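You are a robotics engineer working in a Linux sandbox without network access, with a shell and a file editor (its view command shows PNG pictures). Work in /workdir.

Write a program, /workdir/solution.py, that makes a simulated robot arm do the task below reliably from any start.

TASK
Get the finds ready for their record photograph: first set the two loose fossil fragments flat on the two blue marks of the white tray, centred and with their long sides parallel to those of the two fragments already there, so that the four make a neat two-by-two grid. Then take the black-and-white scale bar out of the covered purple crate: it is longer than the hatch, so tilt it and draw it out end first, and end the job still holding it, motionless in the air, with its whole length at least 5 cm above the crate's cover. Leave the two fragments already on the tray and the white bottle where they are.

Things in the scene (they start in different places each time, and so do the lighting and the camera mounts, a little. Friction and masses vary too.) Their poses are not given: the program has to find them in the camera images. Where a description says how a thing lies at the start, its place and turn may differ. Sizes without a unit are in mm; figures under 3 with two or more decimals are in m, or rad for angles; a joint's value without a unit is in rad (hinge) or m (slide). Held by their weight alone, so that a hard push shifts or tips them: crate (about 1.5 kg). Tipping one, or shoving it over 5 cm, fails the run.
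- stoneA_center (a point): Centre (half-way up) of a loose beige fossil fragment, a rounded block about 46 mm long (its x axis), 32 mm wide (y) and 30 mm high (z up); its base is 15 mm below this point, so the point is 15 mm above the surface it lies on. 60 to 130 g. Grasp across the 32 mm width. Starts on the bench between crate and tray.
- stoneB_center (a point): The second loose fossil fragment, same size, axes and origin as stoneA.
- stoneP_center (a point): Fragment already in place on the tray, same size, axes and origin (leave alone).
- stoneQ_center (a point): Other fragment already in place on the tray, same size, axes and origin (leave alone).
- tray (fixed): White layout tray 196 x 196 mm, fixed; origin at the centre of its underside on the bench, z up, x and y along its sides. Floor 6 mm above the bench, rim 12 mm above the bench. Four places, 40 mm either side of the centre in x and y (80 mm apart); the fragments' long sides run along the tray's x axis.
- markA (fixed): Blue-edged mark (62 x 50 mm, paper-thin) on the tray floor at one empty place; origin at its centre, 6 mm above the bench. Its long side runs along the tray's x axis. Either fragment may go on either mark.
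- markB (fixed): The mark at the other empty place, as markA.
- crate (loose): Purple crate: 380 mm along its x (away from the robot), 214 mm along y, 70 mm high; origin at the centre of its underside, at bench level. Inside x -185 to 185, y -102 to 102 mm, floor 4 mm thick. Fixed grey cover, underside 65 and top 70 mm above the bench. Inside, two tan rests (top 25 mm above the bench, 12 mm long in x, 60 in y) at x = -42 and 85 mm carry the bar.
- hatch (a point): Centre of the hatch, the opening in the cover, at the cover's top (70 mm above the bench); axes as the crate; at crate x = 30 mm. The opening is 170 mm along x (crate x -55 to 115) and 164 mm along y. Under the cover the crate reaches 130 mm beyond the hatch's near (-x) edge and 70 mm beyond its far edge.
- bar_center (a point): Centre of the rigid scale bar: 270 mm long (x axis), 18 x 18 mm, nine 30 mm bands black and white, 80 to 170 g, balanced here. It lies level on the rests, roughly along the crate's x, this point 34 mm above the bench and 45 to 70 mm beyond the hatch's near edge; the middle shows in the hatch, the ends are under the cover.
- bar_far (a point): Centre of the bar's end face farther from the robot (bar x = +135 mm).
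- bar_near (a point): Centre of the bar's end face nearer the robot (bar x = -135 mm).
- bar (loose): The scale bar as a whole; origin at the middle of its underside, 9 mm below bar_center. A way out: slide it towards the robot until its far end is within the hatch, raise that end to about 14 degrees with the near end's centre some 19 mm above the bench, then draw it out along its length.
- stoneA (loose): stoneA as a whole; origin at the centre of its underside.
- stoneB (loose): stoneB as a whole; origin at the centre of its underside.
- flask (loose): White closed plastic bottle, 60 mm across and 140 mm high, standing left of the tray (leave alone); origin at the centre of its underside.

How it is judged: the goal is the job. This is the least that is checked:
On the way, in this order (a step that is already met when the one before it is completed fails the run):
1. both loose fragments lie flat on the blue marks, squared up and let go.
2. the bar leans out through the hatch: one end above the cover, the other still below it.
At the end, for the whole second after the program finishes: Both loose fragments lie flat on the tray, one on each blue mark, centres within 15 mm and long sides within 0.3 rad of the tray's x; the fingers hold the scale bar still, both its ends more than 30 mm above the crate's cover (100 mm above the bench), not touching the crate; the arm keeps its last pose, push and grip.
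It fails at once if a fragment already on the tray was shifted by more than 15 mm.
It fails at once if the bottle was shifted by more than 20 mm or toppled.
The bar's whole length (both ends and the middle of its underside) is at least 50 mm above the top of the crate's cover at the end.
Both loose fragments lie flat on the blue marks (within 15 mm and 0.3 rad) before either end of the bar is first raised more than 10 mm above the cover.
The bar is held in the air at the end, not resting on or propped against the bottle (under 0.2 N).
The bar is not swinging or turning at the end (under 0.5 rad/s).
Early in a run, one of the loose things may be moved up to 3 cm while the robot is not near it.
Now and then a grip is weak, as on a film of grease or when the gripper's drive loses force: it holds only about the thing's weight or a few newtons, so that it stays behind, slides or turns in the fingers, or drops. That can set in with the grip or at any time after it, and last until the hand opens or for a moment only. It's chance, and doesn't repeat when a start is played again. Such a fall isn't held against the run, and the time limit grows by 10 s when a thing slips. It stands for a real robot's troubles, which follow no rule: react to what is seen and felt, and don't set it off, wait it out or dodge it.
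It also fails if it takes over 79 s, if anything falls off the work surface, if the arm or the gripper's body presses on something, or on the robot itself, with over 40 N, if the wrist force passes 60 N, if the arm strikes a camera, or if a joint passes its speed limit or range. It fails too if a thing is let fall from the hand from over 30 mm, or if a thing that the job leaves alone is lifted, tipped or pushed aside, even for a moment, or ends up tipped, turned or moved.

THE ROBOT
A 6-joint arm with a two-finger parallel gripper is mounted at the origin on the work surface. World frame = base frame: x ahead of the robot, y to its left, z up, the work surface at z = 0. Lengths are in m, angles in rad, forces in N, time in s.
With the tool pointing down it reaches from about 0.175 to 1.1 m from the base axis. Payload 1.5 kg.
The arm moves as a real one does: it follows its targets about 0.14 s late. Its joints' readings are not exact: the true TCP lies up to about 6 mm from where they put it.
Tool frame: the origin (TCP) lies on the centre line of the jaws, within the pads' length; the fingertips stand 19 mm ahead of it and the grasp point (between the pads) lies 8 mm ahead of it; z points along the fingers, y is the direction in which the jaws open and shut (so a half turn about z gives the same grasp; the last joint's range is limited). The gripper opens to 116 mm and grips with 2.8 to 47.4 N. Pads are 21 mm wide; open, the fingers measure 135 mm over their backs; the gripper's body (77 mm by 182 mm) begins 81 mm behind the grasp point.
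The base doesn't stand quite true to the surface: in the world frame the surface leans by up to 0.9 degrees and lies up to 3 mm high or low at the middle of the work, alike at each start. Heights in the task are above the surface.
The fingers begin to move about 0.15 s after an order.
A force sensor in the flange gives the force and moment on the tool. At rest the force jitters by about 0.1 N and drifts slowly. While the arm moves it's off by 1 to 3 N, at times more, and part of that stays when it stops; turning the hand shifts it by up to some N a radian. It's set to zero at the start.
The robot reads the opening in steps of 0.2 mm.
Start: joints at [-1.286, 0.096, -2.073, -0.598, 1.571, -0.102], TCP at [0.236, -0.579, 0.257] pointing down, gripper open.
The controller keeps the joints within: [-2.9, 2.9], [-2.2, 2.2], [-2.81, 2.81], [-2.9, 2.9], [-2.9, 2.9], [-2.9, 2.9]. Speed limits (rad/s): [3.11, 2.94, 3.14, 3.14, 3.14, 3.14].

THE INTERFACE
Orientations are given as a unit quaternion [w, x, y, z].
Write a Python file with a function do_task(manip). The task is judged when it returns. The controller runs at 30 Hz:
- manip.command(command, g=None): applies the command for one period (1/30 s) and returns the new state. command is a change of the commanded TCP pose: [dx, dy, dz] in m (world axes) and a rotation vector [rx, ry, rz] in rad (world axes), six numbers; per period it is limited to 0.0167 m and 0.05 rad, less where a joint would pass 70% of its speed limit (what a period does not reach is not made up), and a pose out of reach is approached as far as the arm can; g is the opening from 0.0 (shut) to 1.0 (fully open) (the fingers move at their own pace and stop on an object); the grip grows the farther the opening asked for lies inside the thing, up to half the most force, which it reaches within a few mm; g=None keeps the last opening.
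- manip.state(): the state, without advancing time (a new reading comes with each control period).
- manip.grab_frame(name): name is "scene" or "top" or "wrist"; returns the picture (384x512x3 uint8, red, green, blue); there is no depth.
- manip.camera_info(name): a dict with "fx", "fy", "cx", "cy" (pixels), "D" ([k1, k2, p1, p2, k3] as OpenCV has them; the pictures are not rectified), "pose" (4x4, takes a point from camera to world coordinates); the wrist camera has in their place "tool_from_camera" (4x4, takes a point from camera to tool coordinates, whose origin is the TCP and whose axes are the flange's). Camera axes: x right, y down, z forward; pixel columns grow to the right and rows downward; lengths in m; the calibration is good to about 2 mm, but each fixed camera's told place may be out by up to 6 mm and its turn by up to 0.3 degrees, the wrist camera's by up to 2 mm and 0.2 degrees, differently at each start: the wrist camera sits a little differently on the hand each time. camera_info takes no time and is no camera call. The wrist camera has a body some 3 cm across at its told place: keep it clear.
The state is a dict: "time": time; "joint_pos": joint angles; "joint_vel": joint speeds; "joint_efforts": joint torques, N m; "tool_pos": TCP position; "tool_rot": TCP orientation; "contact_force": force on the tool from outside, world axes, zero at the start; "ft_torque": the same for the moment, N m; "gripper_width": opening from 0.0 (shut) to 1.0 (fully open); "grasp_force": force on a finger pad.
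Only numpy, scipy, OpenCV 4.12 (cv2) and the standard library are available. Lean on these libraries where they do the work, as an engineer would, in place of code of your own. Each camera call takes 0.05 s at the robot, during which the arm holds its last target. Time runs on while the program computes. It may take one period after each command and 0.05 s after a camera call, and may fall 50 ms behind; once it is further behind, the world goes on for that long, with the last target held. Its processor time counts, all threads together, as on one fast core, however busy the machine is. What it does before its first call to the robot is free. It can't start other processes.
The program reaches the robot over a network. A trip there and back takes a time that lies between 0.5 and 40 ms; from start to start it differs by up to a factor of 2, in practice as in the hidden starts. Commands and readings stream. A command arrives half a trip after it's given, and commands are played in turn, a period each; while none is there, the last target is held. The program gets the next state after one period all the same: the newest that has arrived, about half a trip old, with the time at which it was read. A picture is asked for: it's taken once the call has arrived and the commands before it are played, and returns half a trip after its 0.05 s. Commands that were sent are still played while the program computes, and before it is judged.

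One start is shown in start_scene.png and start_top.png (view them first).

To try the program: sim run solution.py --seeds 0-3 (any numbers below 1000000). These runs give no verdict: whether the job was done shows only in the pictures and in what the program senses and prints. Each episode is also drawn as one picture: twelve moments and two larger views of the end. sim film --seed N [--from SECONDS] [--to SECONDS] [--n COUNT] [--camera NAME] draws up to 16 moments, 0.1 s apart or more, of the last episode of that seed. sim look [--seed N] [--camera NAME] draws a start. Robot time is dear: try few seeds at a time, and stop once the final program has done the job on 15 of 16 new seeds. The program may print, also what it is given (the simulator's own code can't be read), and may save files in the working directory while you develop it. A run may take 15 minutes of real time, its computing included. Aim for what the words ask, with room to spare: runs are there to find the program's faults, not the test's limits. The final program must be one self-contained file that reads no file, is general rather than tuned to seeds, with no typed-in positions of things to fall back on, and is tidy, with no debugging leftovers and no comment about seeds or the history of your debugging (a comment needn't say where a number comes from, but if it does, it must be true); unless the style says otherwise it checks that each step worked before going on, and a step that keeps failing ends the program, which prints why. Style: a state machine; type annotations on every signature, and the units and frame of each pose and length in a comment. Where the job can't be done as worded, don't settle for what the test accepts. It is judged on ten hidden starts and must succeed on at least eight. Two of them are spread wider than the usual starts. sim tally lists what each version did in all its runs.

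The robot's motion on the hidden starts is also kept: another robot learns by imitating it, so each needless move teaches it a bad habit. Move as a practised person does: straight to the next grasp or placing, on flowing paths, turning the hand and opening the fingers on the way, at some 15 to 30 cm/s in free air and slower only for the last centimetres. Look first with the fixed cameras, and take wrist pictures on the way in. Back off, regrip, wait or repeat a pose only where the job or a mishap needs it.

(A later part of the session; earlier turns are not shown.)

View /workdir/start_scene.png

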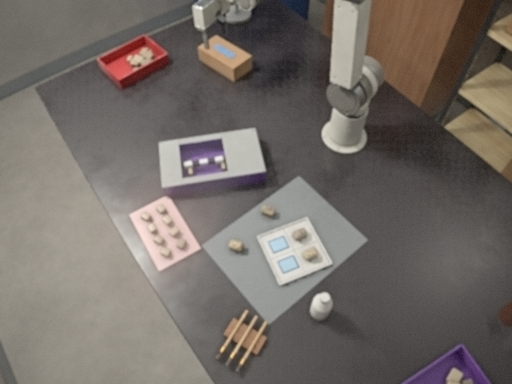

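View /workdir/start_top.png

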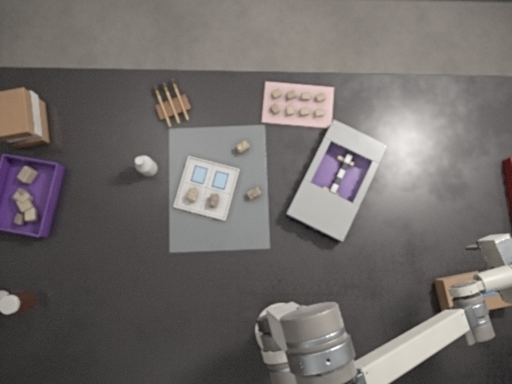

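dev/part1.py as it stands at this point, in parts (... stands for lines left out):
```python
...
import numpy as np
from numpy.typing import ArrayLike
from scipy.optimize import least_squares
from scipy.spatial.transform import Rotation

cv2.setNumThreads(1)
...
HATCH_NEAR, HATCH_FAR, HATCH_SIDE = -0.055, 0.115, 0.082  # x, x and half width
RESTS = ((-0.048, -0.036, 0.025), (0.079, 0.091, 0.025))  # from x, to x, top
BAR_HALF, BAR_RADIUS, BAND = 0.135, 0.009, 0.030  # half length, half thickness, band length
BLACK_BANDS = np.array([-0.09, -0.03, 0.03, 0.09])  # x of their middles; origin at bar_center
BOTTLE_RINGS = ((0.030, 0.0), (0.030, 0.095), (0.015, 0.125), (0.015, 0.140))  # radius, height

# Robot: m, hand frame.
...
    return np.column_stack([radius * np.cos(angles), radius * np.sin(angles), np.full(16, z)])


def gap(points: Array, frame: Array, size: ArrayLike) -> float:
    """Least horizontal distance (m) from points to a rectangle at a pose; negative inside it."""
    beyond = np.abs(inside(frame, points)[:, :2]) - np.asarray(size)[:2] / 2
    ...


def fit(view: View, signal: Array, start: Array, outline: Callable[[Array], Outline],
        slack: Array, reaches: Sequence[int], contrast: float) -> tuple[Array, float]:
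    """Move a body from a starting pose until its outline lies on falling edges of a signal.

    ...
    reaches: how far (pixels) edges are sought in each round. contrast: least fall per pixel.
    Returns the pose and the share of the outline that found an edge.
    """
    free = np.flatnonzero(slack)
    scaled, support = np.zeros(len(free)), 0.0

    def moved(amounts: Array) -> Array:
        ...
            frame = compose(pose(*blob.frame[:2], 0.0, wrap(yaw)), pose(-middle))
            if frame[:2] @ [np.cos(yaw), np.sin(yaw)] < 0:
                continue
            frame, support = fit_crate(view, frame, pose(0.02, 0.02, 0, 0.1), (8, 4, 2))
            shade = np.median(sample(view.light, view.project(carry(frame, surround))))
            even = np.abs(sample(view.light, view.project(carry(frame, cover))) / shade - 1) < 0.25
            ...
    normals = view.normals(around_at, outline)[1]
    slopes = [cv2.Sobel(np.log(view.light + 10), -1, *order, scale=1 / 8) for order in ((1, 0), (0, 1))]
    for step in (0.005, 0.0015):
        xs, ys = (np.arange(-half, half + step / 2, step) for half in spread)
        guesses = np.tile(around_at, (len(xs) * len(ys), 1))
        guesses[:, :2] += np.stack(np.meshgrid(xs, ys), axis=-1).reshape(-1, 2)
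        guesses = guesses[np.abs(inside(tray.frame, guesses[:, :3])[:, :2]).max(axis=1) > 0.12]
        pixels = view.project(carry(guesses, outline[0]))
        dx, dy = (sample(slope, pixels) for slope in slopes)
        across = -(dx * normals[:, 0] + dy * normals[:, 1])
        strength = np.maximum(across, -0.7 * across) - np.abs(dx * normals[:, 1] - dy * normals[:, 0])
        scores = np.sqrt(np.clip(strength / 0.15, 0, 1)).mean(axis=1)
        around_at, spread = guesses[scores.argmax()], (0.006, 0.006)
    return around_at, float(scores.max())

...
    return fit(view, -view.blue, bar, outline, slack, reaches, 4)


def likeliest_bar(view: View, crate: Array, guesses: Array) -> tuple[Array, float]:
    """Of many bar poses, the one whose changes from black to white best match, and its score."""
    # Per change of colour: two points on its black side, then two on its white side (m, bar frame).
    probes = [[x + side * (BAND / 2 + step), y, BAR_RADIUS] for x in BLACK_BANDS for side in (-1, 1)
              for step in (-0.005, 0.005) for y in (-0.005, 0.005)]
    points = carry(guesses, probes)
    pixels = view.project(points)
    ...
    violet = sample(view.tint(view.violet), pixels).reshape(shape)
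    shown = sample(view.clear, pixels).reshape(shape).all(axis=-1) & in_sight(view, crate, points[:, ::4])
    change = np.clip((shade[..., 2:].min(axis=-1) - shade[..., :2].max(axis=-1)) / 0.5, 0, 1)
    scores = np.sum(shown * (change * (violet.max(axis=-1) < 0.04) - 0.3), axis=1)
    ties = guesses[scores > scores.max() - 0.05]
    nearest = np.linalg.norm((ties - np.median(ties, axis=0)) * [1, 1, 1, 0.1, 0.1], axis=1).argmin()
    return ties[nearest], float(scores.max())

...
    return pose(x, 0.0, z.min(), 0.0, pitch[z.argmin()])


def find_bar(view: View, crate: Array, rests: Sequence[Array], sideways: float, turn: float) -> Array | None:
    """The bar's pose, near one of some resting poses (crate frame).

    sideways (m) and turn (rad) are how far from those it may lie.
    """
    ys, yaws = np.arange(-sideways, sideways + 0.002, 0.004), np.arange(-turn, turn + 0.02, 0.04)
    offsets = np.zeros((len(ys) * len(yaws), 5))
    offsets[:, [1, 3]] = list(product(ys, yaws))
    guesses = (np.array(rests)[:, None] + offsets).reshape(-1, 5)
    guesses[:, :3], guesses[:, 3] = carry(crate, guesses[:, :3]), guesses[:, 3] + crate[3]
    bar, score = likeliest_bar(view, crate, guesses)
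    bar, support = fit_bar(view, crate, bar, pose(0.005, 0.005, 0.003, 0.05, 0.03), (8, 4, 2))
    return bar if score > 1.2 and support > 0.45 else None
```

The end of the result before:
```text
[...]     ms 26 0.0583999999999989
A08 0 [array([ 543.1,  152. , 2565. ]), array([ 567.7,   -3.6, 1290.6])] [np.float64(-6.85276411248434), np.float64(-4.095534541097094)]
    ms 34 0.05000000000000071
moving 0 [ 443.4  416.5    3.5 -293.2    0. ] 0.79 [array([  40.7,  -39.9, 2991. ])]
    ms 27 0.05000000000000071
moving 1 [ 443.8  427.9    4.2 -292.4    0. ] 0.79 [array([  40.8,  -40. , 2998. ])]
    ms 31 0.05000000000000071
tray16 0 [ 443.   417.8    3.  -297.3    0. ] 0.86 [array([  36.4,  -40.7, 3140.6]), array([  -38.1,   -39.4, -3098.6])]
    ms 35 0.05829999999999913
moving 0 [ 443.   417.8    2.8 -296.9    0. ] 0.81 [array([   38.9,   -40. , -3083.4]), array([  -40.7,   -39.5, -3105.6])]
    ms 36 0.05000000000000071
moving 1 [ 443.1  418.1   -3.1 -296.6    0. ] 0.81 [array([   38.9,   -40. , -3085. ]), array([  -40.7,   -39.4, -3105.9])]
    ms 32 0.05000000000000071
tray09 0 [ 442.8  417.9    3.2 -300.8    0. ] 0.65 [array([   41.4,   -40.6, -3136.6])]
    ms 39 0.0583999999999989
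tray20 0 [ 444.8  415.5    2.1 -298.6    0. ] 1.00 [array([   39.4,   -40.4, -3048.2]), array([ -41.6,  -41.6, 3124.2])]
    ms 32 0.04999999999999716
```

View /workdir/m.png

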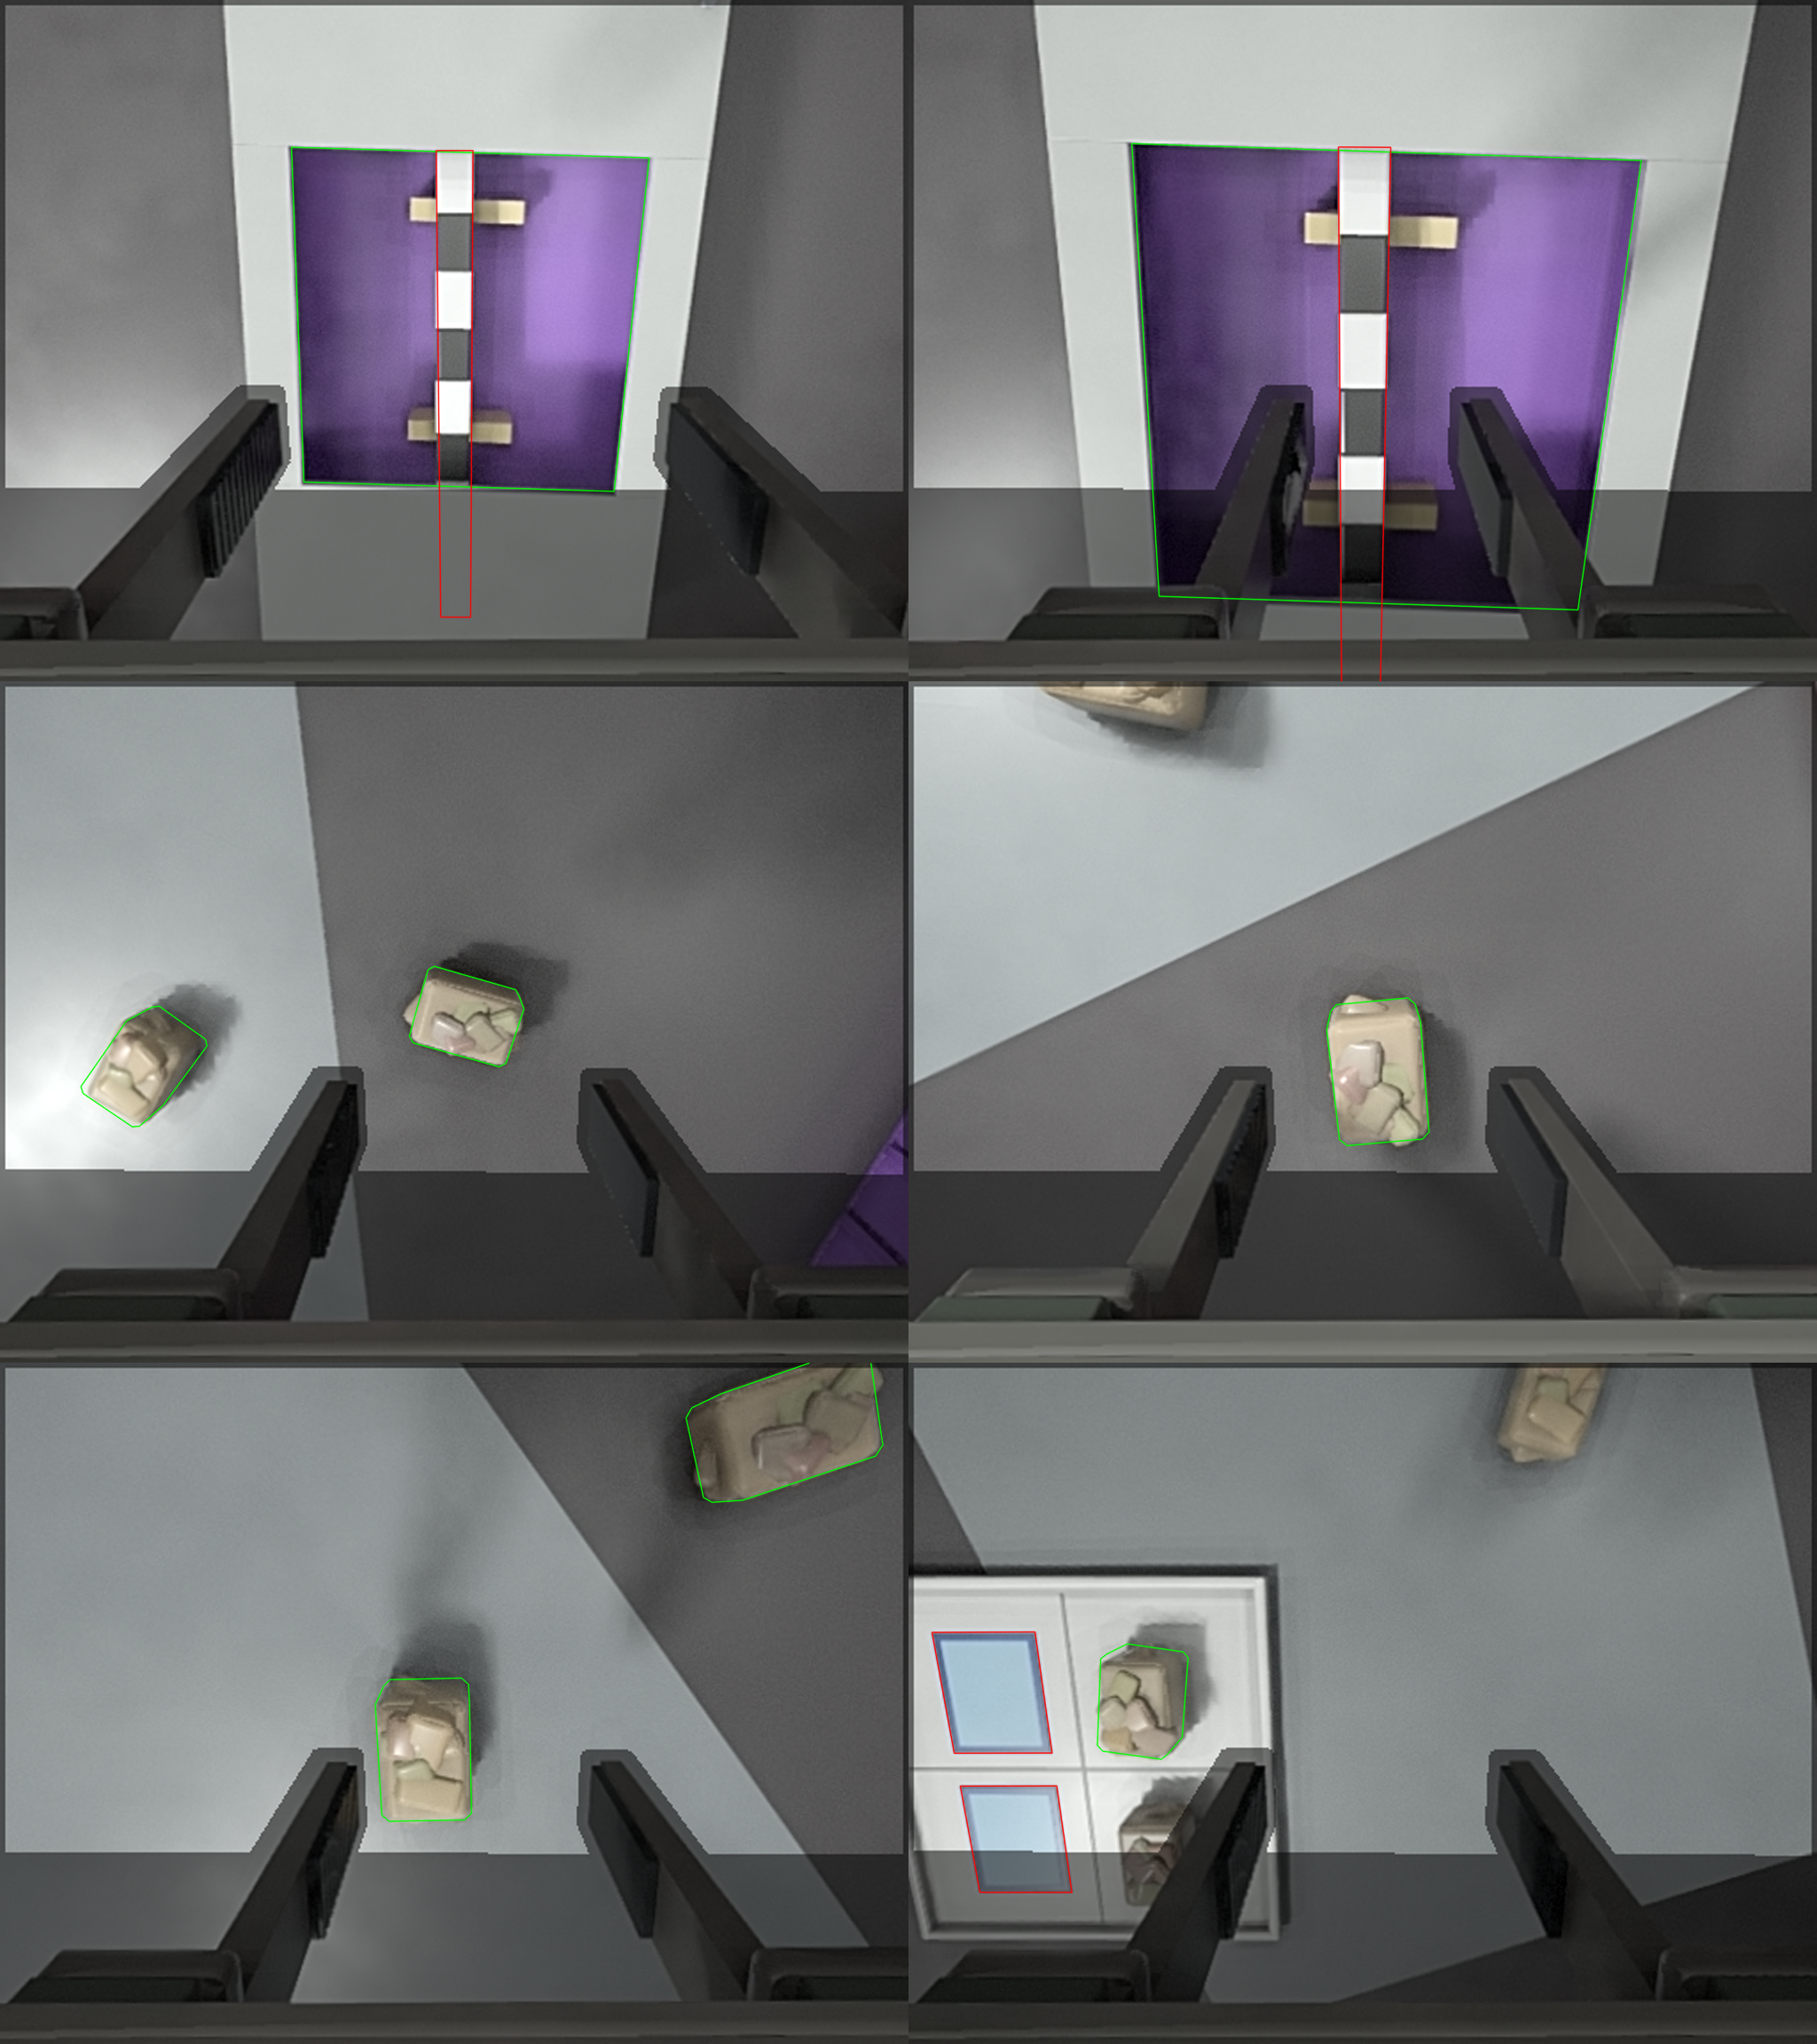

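```bash
cd /workdir; python3 - <<'E'
s=open('dev/part1.py').read()
def rep(a,b):
    global s
    assert s.count(a)==1,(s.count(a),a); s=s.replace(a,b)
rep('''BLACK_BANDS = np.array([-0.09, -0.03, 0.03, 0.09])  # x of their middles; origin at bar_center
''','''BLACK_BANDS = (-0.12, -0.06, 0.0, 0.06, 0.12)  # x of their middles; origin at the bar's centre
WHITE_BANDS = (-0.09, -0.03, 0.03, 0.09)
''')
rep('''for x in BLACK_BANDS for side in (-1, 1)
              for step in (-0.005, 0.005) for y''','''for x in WHITE_BANDS for side in (-1, 1)
              for step in (0.005, -0.005) for y''')
rep("from scipy.spatial.transform import Rotation","from scipy.spatial.transform import Rotation, Slerp")
rep('''def likeliest_bar(view: View, crate: Array, guesses: Array) -> tuple[Array, float]:
    """Of many bar poses, the one whose changes from black to white best match, and its score."""''','''def likeliest_bar(view: View, crate: Array, guesses: Array, expected: Array) -> tuple[Array, float]:
    """Of many bar poses, the one whose changes from black to white best match, and its score.

    The bands repeat, so of equal matches the one nearest the expected pose is taken.
    """''')
rep('''- 0.3), axis=1)
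''','''- 0.3), axis=1)
    scores -= 4 * np.linalg.norm(guesses[:, :3] - expected[:3], axis=1)
''')
rep('''def find_bar(view: View, crate: Array, rests: Sequence[Array], sideways: float, turn: float) -> Array | None:
    """The bar's pose, near one of some resting poses (crate frame).

    sideways (m) and turn (rad) are how far from those it may lie.
    """''','''def find_bar(view: View, crate: Array, expected: Array, rests: Array, sideways: float,
             turn: float) -> Array | None:
    """The bar's pose, sought near some resting poses (n x 5, crate frame).

    sideways (m) and turn (rad) are how far from those it may lie.
    """''')
rep("(np.array(rests)[:, None]","(rests[:, None]")
rep("likeliest_bar(view, crate, guesses)\n","likeliest_bar(view, crate, guesses, expected)\n")
rep('''        scores = np.sqrt(np.clip(strength / 0.15, 0, 1)).mean(axis=1)
''','''        # The cap's top is brighter than whatever is round it; glare may outshine the sides.
        sides = np.sqrt(np.clip(strength[:, :len(body[0])] / 0.15, 0, 1)).mean(axis=1)
        top = np.sqrt(np.clip(across[:, len(body[0]):] / 0.08, 0, 1)).mean(axis=1)
        scores = (sides + top) / 2
''')
rep('''        xs, ys = (np.arange(-half, half + step / 2, step) for half in spread)
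        guesses = np.tile(around_at, (len(xs) * len(ys), 1))
        guesses[:, :2] += np.stack(np.meshgrid(xs, ys), axis=-1).reshape(-1, 2)
''','''        guesses = shifted(around_at, spread, step)
''')
rep('''def gap(points''','''def shifted(frame: Array, spread: ArrayLike, step: float) -> Array:
    """Copies (n x 5) of a pose on a horizontal grid that reaches `spread` (m in x, y) each way."""
    xs, ys = (np.arange(-half, half + step / 2, step) for half in spread)
    frames = np.tile(frame, (len(xs) * len(ys), 1))
    frames[:, :2] += np.stack(np.meshgrid(xs, ys), axis=-1).reshape(-1, 2)
    return frames


def gap(points''')
rep('''        slack: Array, reaches: Sequence[int], contrast: float) -> tuple[Array, float]:''','''        slack: Array, reaches: Sequence[int], contrast: float) -> tuple[Array, float]:''')
rep('''    free = np.flatnonzero(slack)
''','''    if slack[0] > 0.01:  # too far to follow edges: first try a grid of places
        points, tangents = (part[::2] for part in outline(start))
        outward = 0.004 * np.cross(tangents, [0, 0, 1])
        guesses = shifted(start, slack[:2], 0.005)
        within, beyond = (view.project(carry(guesses, points + side * outward)) for side in (-1, 1))
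        clear = sample(view.clear, within) * sample(view.clear, beyond)
        falls = np.clip(sample(signal, within) - sample(signal, beyond), 0, 10 * contrast)
        start = guesses[np.sum(clear * falls, axis=1).argmax()]
    free = np.flatnonzero(slack)
''')
rep("pose(0.02, 0.02, 0, 0.1), (8, 4, 2))","pose(0.01, 0.01, 0, 0.1), (8, 4, 2))")
s+='''

# ------------------------------------------------------------------------------ the hand

FAST, STEADY, CAREFUL, CREEP = 0.28, 0.17, 0.08, 0.012  # m/s
YAW_RATE, PITCH_RATE = 1.2, 0.5  # rad/s
Leg = tuple[Array, float]  # the hand's pose at its end, and its speed (m/s)


def tool_transform(state: dict[str, Any]) -> Array:
    """The measured 4x4 transform from the tool frame to the base frame."""
    result = np.eye(4)
    result[:3, :3] = Rotation.from_quat(state["tool_rot"], scalar_first=True).as_matrix()
    result[:3, 3] = state["tool_pos"]
    return result


class Hand:
    """Moves the gripper along a route of legs that may be changed under way.

    A lead pose runs along the legs. The arm is sent a weighted mean of the latest lead poses,
    which rounds the corners and eases every start and stop.
    """

    WEIGHTS = np.hanning(14)[1:-1] / np.hanning(14).sum()

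    def __init__(self, manip: Any) -> None:
        self.manip = manip
        self.state = manip.state()
        self.sent = tool_transform(self.state)  # the commanded tool pose, base frame
        self.lead = self.pose
        self.trail = deque([self.lead] * len(self.WEIGHTS), len(self.WEIGHTS))
        self.route: deque[Leg] = deque()
        self.opening = self.width  # m, asked for
        self.forces = deque([np.array(self.state["contact_force"])] * 12, 12)  # N, base frame

    @property
    def pose(self) -> Array:
        """The measured pose of the hand."""
        return pose_of(BENCH_FROM_BASE @ tool_transform(self.state) @ TOOL_FROM_HAND)

    @property
    def width(self) -> float:
        """The measured opening (m)."""
        return self.state["gripper_width"] * JAW_SPAN

    @property
    def push(self) -> Array:
        """The force (N, base frame) that has newly come on the hand; the sensor's drift drops out."""
        return self.forces[-1] - np.mean(list(self.forces)[:6], axis=0)

    def bumped(self) -> bool:
        return bool(np.linalg.norm(self.push) > 7.0)

    def follow(self, *legs: Leg) -> None:
        """Take a new route from where the lead pose is."""
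        self.route = deque(legs)

    def step(self) -> None:
        """Play one control period."""
        left = 1 / RATE
        while self.route and left > 0:
            goal, speed = self.route[0]
            change = goal - self.lead
            needed = max(np.linalg.norm(change[:3]) / speed, abs(change[3]) / YAW_RATE,
                         abs(change[4]) / PITCH_RATE)
            if needed <= left:
                self.lead = self.route.popleft()[0]
            else:
                self.lead = self.lead + change * left / needed
            left -= needed
        self.trail.append(self.lead)
        target = BASE_FROM_BENCH @ matrix(self.WEIGHTS @ self.trail) @ np.linalg.inv(TOOL_FROM_HAND)
        move = target[:3, 3] - self.sent[:3, 3]
        turn = Rotation.from_matrix(target[:3, :3] @ self.sent[:3, :3].T).as_rotvec()
        move /= max(1.0, np.linalg.norm(move) / 0.015)
        turn /= max(1.0, np.linalg.norm(turn) / 0.045)
        self.sent[:3, 3] += move
        self.sent[:3, :3] = Rotation.from_rotvec(turn).as_matrix() @ self.sent[:3, :3]
        self.state = self.manip.command([*move, *turn], float(np.clip(self.opening / JAW_SPAN, 0, 1)))
        self.forces.append(np.array(self.state["contact_force"]))

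    def wait(self, until: Callable[[], bool], longest: float) -> bool:
        """Play on until a condition holds, for at most `longest` s; whether it held."""
        for _ in range(round(longest * RATE)):
            self.step()
            if until():
                return True
        return False

    def travel(self, until: Callable[[], bool] = lambda: False, settle: float = 0.55) -> bool:
        """Play the route and `settle` s more, or until a condition holds; whether it held.

        The arm comes to rest about 0.55 s after the lead pose.
        """
        while self.route:
            self.step()
            if until():
                return True
        return self.wait(until, settle)

    def halt(self) -> None:
        """Stop where the hand is now."""
        self.route.clear()
        self.lead = self.pose
        self.trail.extend([self.lead] * len(self.WEIGHTS))

    def arch(self, goal: Array, rise: float, top: float, drop: float, speed: float) -> list[Leg]:
        """Legs that go straight up to height `rise`, over at `top` and down to `drop` above a goal.

        Heights are z (m); the hand turns on the way.
        """
        start = self.lead
        rise, distance = max(rise, start[2]), apart(start, goal)
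        top = max(drop, min(top, rise + distance))

        def at(share: float, z: float, turned: float) -> Array:
            return np.concatenate([start[:2] + share * (goal - start)[:2], [z],
                                   start[3:] + turned * (goal - start)[3:]])

        first, last = (min(0.4, 1.3 * max(0.0, top - z) / (distance + 1e-6)) for z in (rise, drop))
        return [(at(0, rise, 0), STEADY), (at(first, max(top, rise), first), speed),
                (at(1 - last, top, 1), speed), (at(1, drop, 1), (speed + STEADY) / 2)]

    def watch(self, name: str) -> View:
        """A picture from a fixed camera."""
        info = self.manip.camera_info(name)
        return View(self.manip.grab_frame(name), info, BENCH_FROM_BASE @ info["pose"])

    def look(self) -> View:
        """A wrist picture, with the gripper's own parts marked as in the way."""
        info, before = self.manip.camera_info("wrist"), self.manip.state()
        rgb = self.manip.grab_frame("wrist")
        self.state = self.manip.state()
        # The picture is taken as the call's 0.05 s begin, between these two readings.
        share = float(np.clip(1 - 0.048 / max(self.state["time"] - before["time"], 0.048), 0, 1))
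        ends = np.array([tool_transform(before), tool_transform(self.state)])
        tool = (1 - share) * ends[0] + share * ends[1]
        tool[:3, :3] = Slerp([0, 1], Rotation.from_matrix(ends[:, :3, :3]))(share).as_matrix()
        view = View(rgb, info, BENCH_FROM_BASE @ tool @ info["tool_from_camera"])
        view.hand = pose_of(BENCH_FROM_BASE @ tool @ TOOL_FROM_HAND)
        offset = (before["gripper_width"] * JAW_SPAN + FINGER[1]) / 2
        for side in (-1, 1):
            view.cover(view.hand, block(FINGER, -FINGERTIP, BODY_ABOVE, (0, side * offset)))
        view.cover(view.hand, block((0.050, BODY[1]), 0.066, BODY_ABOVE))  # the fingers' slides
        return view


# ------------------------------------------------------------------------------ the job

TRIES = 4  # of any one step
STONE_GRIP = 0.019  # m, the grasp point above a fragment's underside
BAR_GRIP = pose(0.0, 0.0, 0.003, 0.0, -0.12)  # the hand in the bar's frame, leaning off the hatch's edge
SQUEEZE = 0.010  # m, the opening asked for lies this far inside a held thing
BOTTLE_ROOM = 0.035  # m, wanted between the gripper's body and the bottle's axis
# The bar's way out, as poses of its centre in the crate frame.
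BAR_DRAWN_BACK = pose(-0.034, 0.0, 0.044)  # level, its far end within the hatch
BAR_TILTED = pose(-0.034, 0.0, 0.0515, 0.0, 0.245)  # its far end above the cover
BAR_FREE = pose(0.092, 0.0, 0.089, 0.0, 0.28)  # its near end within the hatch
BAR_SHOWN = pose(0.092, 0.0, 0.165)  # level, 86 mm above the cover
ON_RESTS = np.array([resting_bar(x, 0) for x in np.arange(-0.042, 0.049, 0.005)])
ANYWHERE = np.array([resting_bar(x, over) for over, (low, high) in
                     enumerate([(-0.052, 0.05), (-0.025, 0.17), (-0.02, 0.08)])
                     for x in np.arange(low, high, 0.005)])


class Step(Enum):
    SURVEY = auto()
    REACH_STONE = auto()
    GRIP_STONE = auto()
    CARRY_STONE = auto()
    RELEASE_STONE = auto()
    FIND_STONE = auto()
    REACH_BAR = auto()
    GRIP_BAR = auto()
    DRAW_BAR = auto()
    REST_BAR = auto()
    DONE = auto()
    FAILED = auto()


@dataclass
class Pick:
    """How one fragment is to be taken to one mark."""
    stone: int  # index into Job.stones
    mark: int  # index into TRAY_PLACES
    grasp: Array  # the hand's pose
    endwise: bool  # across its length, where there is no room to take it across its width
    margin: float  # m, between each open finger and the fragment
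    cost: float

    @property
    def span(self) -> float:
        """The fragment's size between the fingers (m)."""
        return STONE[0 if self.endwise else 1]


def holding(thing: Array, held: Array) -> Array:
    """The hand's pose that puts a thing, held at a pose in the hand frame, at a pose."""
    return pose_of(matrix(thing) @ np.linalg.inv(matrix(held)))


def raised(frame: Array, height: float) -> Array:
    """A pose moved up by a height (m)."""
    return frame + pose(z=height)


class Job:
    """The state machine: each step's method does its part, checks it and names the next step."""

    tray: Tray
    top_tray: Tray  # as the top camera has it, with that camera's error
    crate: Array  # pose
    bar: Array  # pose
    bottle: Array  # pose, as the top camera has it
    stones: list[Array]  # poses of the two loose fragments
    clutter: list[Blob]
    pick: Pick
    held: Array  # pose of the held thing in the hand frame
    held_width: float  # m, the opening when it was gripped

    def __init__(self, manip: Any) -> None:
        self.hand = Hand(manip)
        self.setbacks: Counter[str] = Counter()
        self.levels: dict[str, float] = {}  # m, the bench's z as the wrist camera found it at things
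        self.bar_strayed = False

    def run(self) -> None:
        step = Step.SURVEY
        while step not in (Step.DONE, Step.FAILED):
            step = getattr(self, step.name.lower())()
        if step is Step.FAILED:
            self.hand.follow()
            self.hand.travel()

    def setback(self, reason: str, remedy: Step) -> Step:
        """Go on with a remedy, unless the same thing has gone wrong too often."""
        self.setbacks[reason] += 1
        if self.setbacks[reason] >= TRIES:
            print(f"Giving up after {TRIES} tries: {reason}.")
            return Step.FAILED
        print(f"{self.hand.state['time']:.1f} s: {reason}; trying again.")
        return remedy

    def lost(self) -> bool:
        """Whether the fingers have shut past the thing they held."""
        return self.hand.width < self.held_width - SQUEEZE / 2

    def grip(self, span: float) -> bool:
        """Wait for the closing fingers to stop; whether they hold something `span` m across."""
        widths = deque([np.inf] * 2, 3)

        def stopped() -> bool:
            widths.append(self.hand.width)
            return widths[-1] < span + 0.005 and widths[0] - widths[-1] < 0.0005

        closed = self.hand.wait(stopped, 1.0)
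        self.held_width = self.hand.width
        return closed and self.held_width > span - SQUEEZE / 2

    # -------------------------------------------------------------------------- looking first

    def survey(self) -> Step:
        view = self.hand.watch("top")
        tray, crate = find_tray(view), find_crate(view)
        if tray is None or crate is None:
            return self.setback("the tray or the crate is not to be seen", Step.SURVEY)
        self.top_tray, self.tray, self.crate = tray, Tray(tray.frame, tray.marks), crate
        self.clutter = find_clutter(view)
        others = [(tray.frame, (TRAY_SIDE,) * 2), (crate, CRATE)]
        others += [(blob.frame, blob.size) for blob in self.clutter]

        def loose(at: Array) -> bool:
            between = crate[1] - 0.1 < at[1] < tray.frame[1] + 0.1 and apart(at, (crate + tray.frame) / 2) < 0.4
            return between and all(gap(at[None, :3], *other) > 0 for other in others)

        self.stones = find_stones(view, 0.0, loose)[:2]
        if len(self.stones) < 2:
            return self.setback("two loose fragments are not to be seen", Step.SURVEY)
        left_of_tray = pose(tray.frame[0], tray.frame[1] + 0.22)
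        self.bottle = find_bottle(view, left_of_tray, (0.25, 0.18), tray)[0]
        self.bar = compose(crate, resting_bar(HATCH_NEAR + 0.0575, 0))
        return Step.REACH_STONE

    def measure_crate(self, view: View) -> bool:
        """Update the crate's pose from a wrist picture; whether it was found."""
        crate, support = fit_crate(view, self.crate, pose(0.045, 0.045, 0.008, 0.1), (14, 6, 2))
        if support < 0.4 or abs(crate[2]) > 0.015:
            return False
        self.bar = compose(crate, relative(self.crate, self.bar))
        self.crate, self.levels["crate"] = crate, crate[2]
        return True

    def measure_tray(self, view: View) -> bool:
        """Update the tray's pose from a wrist picture; whether it was found."""
        known = "tray" in self.levels
        slack = pose(0.004, 0.004, 0.002, 0.02) if known else pose(0.025, 0.025, 0.006, 0.05)
        frame, support = fit_tray(view, self.tray, slack, (10, 4, 2))
        if support < 0.3 or abs(frame[2]) > 0.015:
            return known
        self.tray.frame, self.levels["tray"] = frame, frame[2]
        return True

    # -------------------------------------------------------------------------- the fragments

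    def floor(self, at: Array) -> float:
        """The z (m) of the bench, or of the tray's floor, at a place."""
        if gap(at[None, :3], self.tray.frame, (TRAY_SIDE,) * 2) < 0:
            return self.tray.frame[2] + TRAY_FLOOR
        return float(np.mean(list(self.levels.values()) or [0.0]))

    def lies_on(self, stone: Array, mark: int) -> bool:
        place = self.tray.place(mark)
        return apart(stone, place) < 0.007 and abs(wrap(stone[3] - place[3], np.pi)) < 0.15

    def left_alone(self) -> list[Array]:
        """Poses of the two fragments that were on the tray from the start."""
        return [self.tray.place(i) for i in range(4) if i not in self.tray.marks]

    def bottle_room(self, mark: int, endwise: bool) -> float:
        """The distance (m) from the gripper's body, as it sets down on a mark, to the bottle's axis."""
        return gap(self.bottle[None, :3], self.top_tray.place(mark), BODY[::-1] if endwise else BODY)

    def plan(self, stone: int, mark: int, endwise: bool, near_yaw: float) -> Pick:
        """The grasp on a fragment with the hand's yaw nearest `near_yaw` (rad), and its cost."""
        at, place = self.stones[stone], self.tray.place(mark)
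        yaw = near_yaw + wrap(at[3] + endwise * np.pi / 2 - near_yaw, np.pi)
        pick = Pick(stone, mark, pose(*at[:2], self.floor(at) + STONE_GRIP, yaw), endwise, 0.0, 0.0)
        fingers = carry(pick.grasp, np.vstack([
            around(rectangle(FINGER, (0, side * (pick.span + FINGER[1]) / 2)), 0.004)[0] for side in (-1, 1)]))
        other = self.stones[1 - stone]
        tall = [(self.crate, CRATE), *((frame, STONE) for frame in [other, *self.left_alone()])]
        room = min(gap(fingers, *thing) for thing in tall)
        clutter = min((gap(fingers, blob.frame, blob.size) for blob in self.clutter), default=1.0)
        rim = min(abs(gap(point[None], self.tray.frame, (TRAY_SIDE,) * 2)) for point in fingers[::4])
        if min(clutter, rim) < 0.015:
            pick.grasp[2] += 0.007
        pick.margin = float(np.clip(min(room, clutter + 0.006) / 2, 0.004, 0.010))
        rest = [self.tray.place(i) for i in self.tray.marks if i != mark][0]
        trip = [self.hand.lead, at, place, *([] if any(self.lies_on(other, i) for i in self.tray.marks)
                                            else [other, rest]), self.bar]
        pick.cost = (sum(map(apart, trip, trip[1:])) + 0.5 * endwise
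                     + 150 * max(0.0, 0.012 - min(room, clutter + 0.008))
                     + 1.0 * (self.bottle_room(mark, endwise) < BOTTLE_ROOM)
                     + 100 * max(0.0, BOTTLE_ROOM - self.bottle_room(mark, endwise))
                     + 5.0 * (apart(other, place) < 0.06))
        return pick

    def choose(self) -> Pick | None:
        """The best next pick, or None if both fragments lie on their marks."""
        done = [(stone, mark) for stone, mark in product((0, 1), self.tray.marks)
                if self.lies_on(self.stones[stone], mark)]
        picks = [self.plan(stone, mark, endwise, self.tray.frame[3])
                 for stone, mark, endwise in product((0, 1), self.tray.marks, (False, True))
                 if all(stone != s and mark != m for s, m in done)]
        return min(picks, key=lambda pick: pick.cost, default=None)

    def spot(self, view: View, stone: int, reach: float) -> bool:
        """Update a fragment's pose from a wrist picture, if it is within `reach` (m) of where it was."""
        at, other = self.stones[stone], self.stones[1 - stone]

        def wanted(seen: Array) -> bool:
            return (apart(seen, at) < reach and gap(seen[None, :3], self.crate, CRATE) > 0
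                    and all(apart(seen, known) > 0.02 for known in [other, *self.left_alone()])
                    and all(gap(seen[None, :3], blob.frame, blob.size) > -0.01 for blob in self.clutter))

        found = find_stones(view, self.floor(at), wanted)
        if found:
            self.stones[stone] = min(found, key=lambda seen: apart(seen, at))
        return bool(found)

    def reach_stone(self) -> Step:
        hand, pick = self.hand, self.choose()
        if pick is None:
            return Step.REACH_BAR
        self.pick = pick
        hand.opening = pick.span + 2 * pick.margin
        gate = 0.038  # m above the grasp: the fingertips are over the fragment's top
        far = apart(hand.lead, pick.grasp) > 0.06
        hand.follow(*hand.arch(pick.grasp, 0.065, 0.13 if far else 0.07, 0.10 if far else 0.07, FAST),
                    (raised(pick.grasp, gate), STEADY))
        if not self.levels:
            self.glance_at_crate()
        hand.travel(lambda: apart(hand.pose, pick.grasp) < 0.04 and abs(hand.pose[3] - pick.grasp[3]) < 0.3)
        if not self.spot(hand.look(), pick.stone, 0.06):
            return self.setback("a fragment is not where it was", Step.FIND_STONE)

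        pick = self.pick = min((self.plan(pick.stone, pick.mark, endwise, pick.grasp[3]) for endwise in (False, True)),
                               key=lambda new: new.cost + 0.6 * (new.endwise != pick.endwise))
        hand.opening = pick.span + 2 * pick.margin
        hand.follow((raised(pick.grasp, gate), STEADY), (pick.grasp, CAREFUL))
        if hand.travel(lambda: hand.push[2] > 5.0, settle=0.15):
            hand.halt()
            hand.follow((raised(hand.lead, 0.05), STEADY))
            hand.travel()
            return self.setback("the fingers met something on the way down", Step.FIND_STONE)
        return Step.GRIP_STONE

    def glance_at_crate(self) -> None:
        """In passing over the hatch, take a picture of it: its size tells the bench's height."""
        hand, hatch = self.hand, compose(self.crate, pose((HATCH_NEAR + HATCH_FAR) / 2))
        distances = deque([np.inf], 2)

        def nearest() -> bool:
            distances.append(apart(compose(hand.pose, pose(0.04)), hatch))
            return distances[1] < 0.03 or distances[0] < distances[1] < 0.2

        if hand.travel(lambda: nearest() or apart(hand.pose, self.pick.grasp) < 0.1) and distances[1] < 0.2:
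            self.measure_crate(hand.look())

    def grip_stone(self) -> Step:
        hand, pick = self.hand, self.pick
        hand.opening = pick.span - SQUEEZE
        room = self.bottle_room(pick.mark, pick.endwise)
        if room < BOTTLE_ROOM + 0.03:  # it may have been moved into the way
            hand.step()
            self.bottle = find_bottle(hand.watch("top"), self.bottle, (0.04, 0.04), self.top_tray)[0]
        gripped = self.grip(pick.span)
        if not gripped or self.bottle_room(pick.mark, pick.endwise) < min(room, BOTTLE_ROOM) - 0.006:
            self.let_go(pick.span + 2 * pick.margin)
            return self.setback("the grip on a fragment will not do", Step.REACH_STONE)
        # The fingers have centred and squared it.
        seen = relative(hand.pose, self.stones[pick.stone])
        side = np.sign(hand.pose[3] - self.tray.frame[3]) if pick.endwise else 0.0
        self.held = pose(seen[0], 0.0, self.floor(self.stones[pick.stone]) - hand.pose[2], -side * np.pi / 2)
        return Step.CARRY_STONE

    def let_go(self, opening: float) -> None:
        """Open the fingers to a width (m), waiting only until they are off the thing."""
        width, self.hand.opening = self.hand.width, opening
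        self.hand.wait(lambda: self.hand.width > min(width + 0.002, opening - 0.002), 0.6)

    def carry_stone(self) -> Step:
        hand, pick = self.hand, self.pick
        goal = holding(self.tray.place(pick.mark), self.held)
        over = goal[2] + 0.052  # m, z at which it clears the fragments on the tray
        hand.follow(*hand.arch(goal, over - 0.02, over, over - 0.02, 0.25))
        hand.travel(lambda: self.lost() or apart(hand.pose, goal) < 0.07 and abs(hand.pose[3] - goal[3]) < 0.4)
        if self.lost():
            return self.dropped_stone()

        view = hand.look()
        seen, support = fit_stone(view, compose(view.hand, self.held), pose(0.003, 0.003, 0.008), (12, 5, 2))
        seen = relative(view.hand, seen)
        slid = support > 0.3 and self.held[2] - seen[2] > 0.004
        print("DBG held", self.held * 1e3, seen * 1e3, support)
        if slid:
            self.held[[0, 2]] = seen[[0, 2]]
        view.cover(compose(view.hand, self.held), STONE_SHAPE, margin=6)
        if not self.measure_tray(view):
            hand.travel()
            return self.setback("the marks are not to be seen", Step.CARRY_STONE)

        goal = holding(self.tray.place(pick.mark), self.held)
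        doubt = 0.004 if "crate" in self.levels and not slid else 0.008  # m, in the height
        approach = [(np.concatenate([goal[:2] + leg[:2] - hand.route[-1][0][:2], leg[2:]]), speed)
                    for leg, speed in hand.route]
        hand.follow(*approach, (raised(goal, 0.025), STEADY), (raised(goal, doubt), CAREFUL),
                    (raised(goal, -0.006), CREEP))
        hand.travel(lambda: self.lost() or hand.push[2] > (1.8 if hand.pose[2] < goal[2] + 0.01 else 5.0))
        if self.lost():
            return self.dropped_stone()
        hand.halt()
        print("DBG touch", (hand.pose - goal) * 1e3, hand.push)
        self.stones[pick.stone] = compose(hand.pose, self.held)
        if hand.pose[2] > goal[2] + 0.02:
            return self.setback("something is in the way of the mark", Step.CARRY_STONE)
        return Step.RELEASE_STONE

    def dropped_stone(self) -> Step:
        at = compose(self.hand.pose, self.held)
        self.stones[self.pick.stone] = pose(*at[:2], self.floor(at), at[3])
        return self.setback("a fragment slipped from the fingers", Step.FIND_STONE)

    def release_stone(self) -> Step:
        hand, pick = self.hand, self.pick
        self.let_go(pick.span + (0.012 if pick.endwise else 0.020))
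        start = hand.pose[2]
        hand.follow((raised(hand.lead, 0.04), STEADY))
        hand.travel(lambda: hand.pose[2] > start + 0.0005 or not hand.route)
        if not self.spot(hand.look(), pick.stone, 0.04):
            return self.setback("the fragment set down is not to be seen", Step.FIND_STONE)
        print("DBG placed", relative(self.tray.place(pick.mark), self.stones[pick.stone]) * 1e3)
        if not self.lies_on(self.stones[pick.stone], pick.mark):
            return self.setback("a fragment lies off its mark", Step.REACH_STONE)
        return Step.REACH_STONE

    def find_stone(self) -> Step:
        """Look for a strayed fragment, from ever higher up."""
        hand, stone = self.hand, self.pick.stone
        hand.opening = STONE[1] + 0.02
        hand.follow((pose(*hand.lead[:2], max(hand.lead[2], 0.07), hand.lead[3]), STEADY))
        for height, back in ((None, 0.0), (0.16, 0.03), (0.28, 0.08)):
            if height is not None:
                above = pose(*self.stones[stone][:2], height, hand.lead[3])
                hand.follow((pose(*hand.lead[:2], 0.11, hand.lead[3]), STEADY), (compose(above, pose(-back)), FAST))
            hand.travel()
            view = hand.look()
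            if self.spot(view, stone, 0.25):
                self.spot(view, 1 - stone, 0.03)  # the falling one may have struck it
                return Step.REACH_STONE
        return self.setback("a fragment is lost from sight", Step.FIND_STONE)

    # -------------------------------------------------------------------------- the scale bar

    def reach_bar(self) -> Step:
        hand = self.hand
        hand.opening = 2 * BAR_RADIUS + 0.024 if hand.width < 0.04 else hand.opening
        above = compose(self.bar, BAR_GRIP)
        above[4] = BAR_GRIP[4]
        if self.bar_strayed:
            above = compose(self.crate, pose(0.03, pitch=BAR_GRIP[4]))
            hand.follow(*hand.arch(above, 0.11, 0.19, 0.19, STEADY))
            hand.travel()
        else:
            hand.follow(*hand.arch(above, 0.065, 0.19, 0.14, FAST), (pose(*above[:2], 0.11, *above[3:]), STEADY))
            hand.travel(lambda: apart(hand.pose, above) < 0.05)
        view = hand.look()
        rests, sideways, turn = (ANYWHERE, 0.06, 0.4) if self.bar_strayed else (ON_RESTS, 0.032, 0.16)
        bar = find_bar(view, self.crate, self.bar, rests, sideways, turn) if self.measure_crate(view) else None
        if bar is None:
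            self.bar_strayed = True
            return self.setback("the bar is not to be seen", Step.REACH_BAR)
        self.bar = bar
        print("DBG bar", relative(self.crate, bar) * 1e3, self.crate * 1e3, self.levels)

        grasp = compose(bar, BAR_GRIP)
        hand.opening = 2 * BAR_RADIUS + 0.024
        hand.follow((raised(grasp, 0.06), STEADY), (raised(grasp, 0.025), STEADY), (grasp, CAREFUL))
        if hand.travel(lambda: hand.push[2] > 5.0, settle=0.15):
            hand.halt()
            self.bar_strayed = True
            return self.setback("the fingers met something in the crate", Step.REACH_BAR)
        return Step.GRIP_BAR

    def grip_bar(self) -> Step:
        hand = self.hand
        hand.opening = 2 * BAR_RADIUS - SQUEEZE
        if not self.grip(2 * BAR_RADIUS):
            self.let_go(2 * BAR_RADIUS + 0.024)
            self.bar_strayed = True
            return self.setback("the fingers missed the bar", Step.REACH_BAR)
        self.held = relative(hand.pose, self.bar) * [1, 0, 1, 0, 1]  # centred and squared by the fingers
        return Step.DRAW_BAR

    def way_out(self) -> list[Leg]:
        """The hand's legs that take the bar out from where it lies."""
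        bar = relative(self.crate, compose(self.hand.pose, self.held))
        near, far = carry(bar, [[-BAR_HALF, 0, 0], [BAR_HALF, 0, 0]])
        if far[2] < COVER_TOP:
            poses = [(pose(bar[0], 0, BAR_DRAWN_BACK[2]), CAREFUL), (BAR_DRAWN_BACK, CAREFUL),
                     (BAR_TILTED, CAREFUL), (BAR_FREE, 0.12)]
        elif near[2] < COVER_TOP and near[0] < HATCH_NEAR + 0.015:
            share = np.clip((bar[0] - BAR_TILTED[0]) / (BAR_FREE[0] - BAR_TILTED[0]), 0, 1)
            poses = [(BAR_TILTED + share * (BAR_FREE - BAR_TILTED), CAREFUL / 2), (BAR_FREE, 0.12)]
        else:
            poses = [(raised(bar, 0.015), CAREFUL)]
        poses.append((BAR_SHOWN, STEADY))
        # Keep to the upright plane in which the bar lies.
        return [(holding(compose(self.crate, pose(at[0], bar[1] + (at[0] - bar[0]) * np.tan(bar[3]), at[2], bar[3], at[4])),
                         self.held), speed) for at, speed in poses]

    def bar_slipped(self) -> bool:
        """Whether a wrist picture shows that the bar has moved in the fingers; updates self.held."""
        view = self.hand.look()
        seen, support = fit_bar(view, self.crate, compose(view.hand, self.held),
                                pose(0.008, 0.003, 0.005, 0.03, 0.1), (20, 8, 3, 2))
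        seen = relative(view.hand, seen)
        print("DBG inhand", (seen - self.held) * 1e3, support)
        moved = np.any(np.abs(seen - self.held)[[0, 2, 4]] > (0.005, 0.004, 0.045))
        if moved and support > 0.4:
            self.held = seen * [1, 0, 1, 0, 1]
        return bool(moved) or support < 0.3

    def draw_bar(self) -> Step:
        hand = self.hand
        legs = self.way_out()
        hand.follow(*legs)
        # A look as the tilting begins, one as the bar is drawn, and one with the bar at rest.
        for legs_left in (2, 1, None):
            if legs_left is not None and legs_left >= len(legs) - 1:
                continue
            hand.travel(lambda: self.lost() or hand.bumped() or len(hand.route) == legs_left)
            if self.lost():
                self.bar, self.bar_strayed = compose(hand.pose, self.held), True
                hand.follow()
                return self.setback("the bar slipped from the fingers", Step.REACH_BAR)
            if hand.bumped():
                hand.halt()
                self.bar_slipped()
                return self.setback("the bar caught on the crate", Step.REST_BAR)
            if self.bar_slipped():
                hand.halt()
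                return self.setback("the bar moved in the fingers", Step.REST_BAR)
        underside = carry(compose(hand.pose, self.held), [[-BAR_HALF, 0, -BAR_RADIUS], [BAR_HALF, 0, -BAR_RADIUS]])
        if underside[:, 2].min() < self.crate[2] + COVER_TOP + 0.06:
            return self.setback("the bar is not high enough", Step.DRAW_BAR)
        return Step.DONE

    def rest_bar(self) -> Step:
        """Lower the bar until the crate bears it and let go, to grip it afresh."""
        hand = self.hand
        bar = relative(self.crate, compose(hand.pose, self.held))
        near, far = carry(bar, [[-BAR_HALF, 0, 0], [BAR_HALF, 0, 0]])
        if near[2] > COVER_TOP + BAR_RADIUS:  # out already: lay it across the hatch
            rest = resting_bar((HATCH_NEAR + HATCH_FAR) / 2, 2)
            way = [(raised(rest, bar[2] - rest[2]), STEADY), (raised(rest, 0.01), CAREFUL)]
        else:
            rest, way = resting_bar(bar[0], int(far[2] > COVER_TOP and far[0] > HATCH_FAR)), []
        sideways = pose(y=bar[1], yaw=bar[3])
        hand.follow(*[(holding(compose(self.crate, at + sideways), self.held), speed)
                      for at, speed in [*way, (rest, 2 * CREEP)]])
        hand.travel(lambda: self.lost() or hand.push[2] > 3.0)
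        hand.halt()
        self.bar, self.bar_strayed = compose(hand.pose, self.held), True
        self.let_go(2 * BAR_RADIUS + 0.024)
        return Step.REACH_BAR


def do_task(manip: Any) -> None:
    Job(manip).run()
'''
open('solution.py','w').write(s)
E
cat > dev/rec_tail.py <<'E'


# ---- development recorder
import pickle as _pk, time as _tm, os as _os
np.set_printoptions(precision=1,suppress=True,linewidth=200)
class _Rec:
    def __init__(s,m):
        s.m=m; s.log=[]; s.pics=[]; s.ev=[]; s.info={n:m.camera_info(n) for n in ('top','scene','wrist')}; s.s0=m.state(); s.hook=None
    def state(s): return s.m.state()
    def camera_info(s,n): return s.m.camera_info(n)
    def command(s,c,g=None):
        if s.hook: c,g=s.hook(c,g)
        st=s.m.command(c,g); s.log.append((np.array(c),g,st)); return st
    def grab_frame(s,n):
        a=s.m.state(); im=s.m.grab_frame(n); s.pics.append(dict(cam=n,im=im,before=a,after=s.m.state(),tick=len(s.log),tag=s.ev[-1][1])); return im
def do_task(manip):
    r=_Rec(manip); job=Job(r)
    def snap():
        return {k:(v.copy() if isinstance(v,np.ndarray) else [q.copy() for q in v]) for k,v in vars(job).items() if k in('crate','bar','held','stones','bottle')}|({'tray':job.tray.frame.copy(),'marks':job.tray.marks} if hasattr(job,'tray') else {})
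    for st in Step:
        n=st.name.lower()
        if hasattr(job,n):
            def w(f=getattr(job,n),n=n):
                r.ev.append((len(r.log),n,r.state()['time'],snap())); return f()
            setattr(job,n,w)
    if 'inject' in globals(): inject(job,r)
    key='%08x'%(hash(tuple(np.round(r.info['top']['pose'][:3,3],5)))&0xffffffff)
    try: job.run()
    finally:
        r.ev.append((len(r.log),'end',r.log[-1][2]['time'] if r.log else 0,snap()))
        print('REC',key,' '.join('%s@%.1f'%(e[1],e[2]) for e in r.ev))
        _pk.dump(dict(log=r.log,pics=r.pics,ev=r.ev,info=r.info,s0=r.s0),open('/workdir/data/r_%s.pkl'%key,'wb'))
E
cat > dev/go.sh <<'E'
#!/bin/bash
cd /workdir; cat solution.py dev/rec_tail.py $2 > dev/rec.py; sim run dev/rec.py --seeds $1
E
chmod +x dev/go.sh; dev/go.sh 1
```

```text
seed 1: ran (10.09 s, 0.09 s of it while the program computed)
  peaks (forces smoothed over 0.04 s; joint_speed as a share of its limit): {'wrist_N': 2.16, 'joint_speed': 0.18}
  printed:
    DBG held [ -0.2   0.  -20.   -0.    0. ] [  1.3   4.2 -22.5  -0.   -0. ] 0.18
    5.9 s: the marks are not to be seen; trying again.
    DBG held [ -0.2   0.  -20.   -0.    0. ] [ -9.2   0.4 -55.6   0.    0. ] 0.39
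    6.5 s: the marks are not to be seen; trying again.
    DBG held [ -9.2   0.  -55.6  -0.    0. ] [-15.7  -1.7 -77.4   0.   -0. ] 0.37
    7.5 s: the marks are not to be seen; trying again.
    DBG held [-15.7   0.  -77.4  -0.    0. ] [-15.5  -1.9 -76.8  -0.   -0. ] 0.28
    Giving up after 4 tries: the marks are not to be seen.
    REC 7478b23b survey@0.0 reach_stone@0.1 grip_stone@3.5 carry_stone@4.0 carry_stone@5.9 carry_stone@6.5 carry_stone@7.5 end@8.8
seed 1 drawn, picture: /workdir/pics/film_4_1.png
1 run
```

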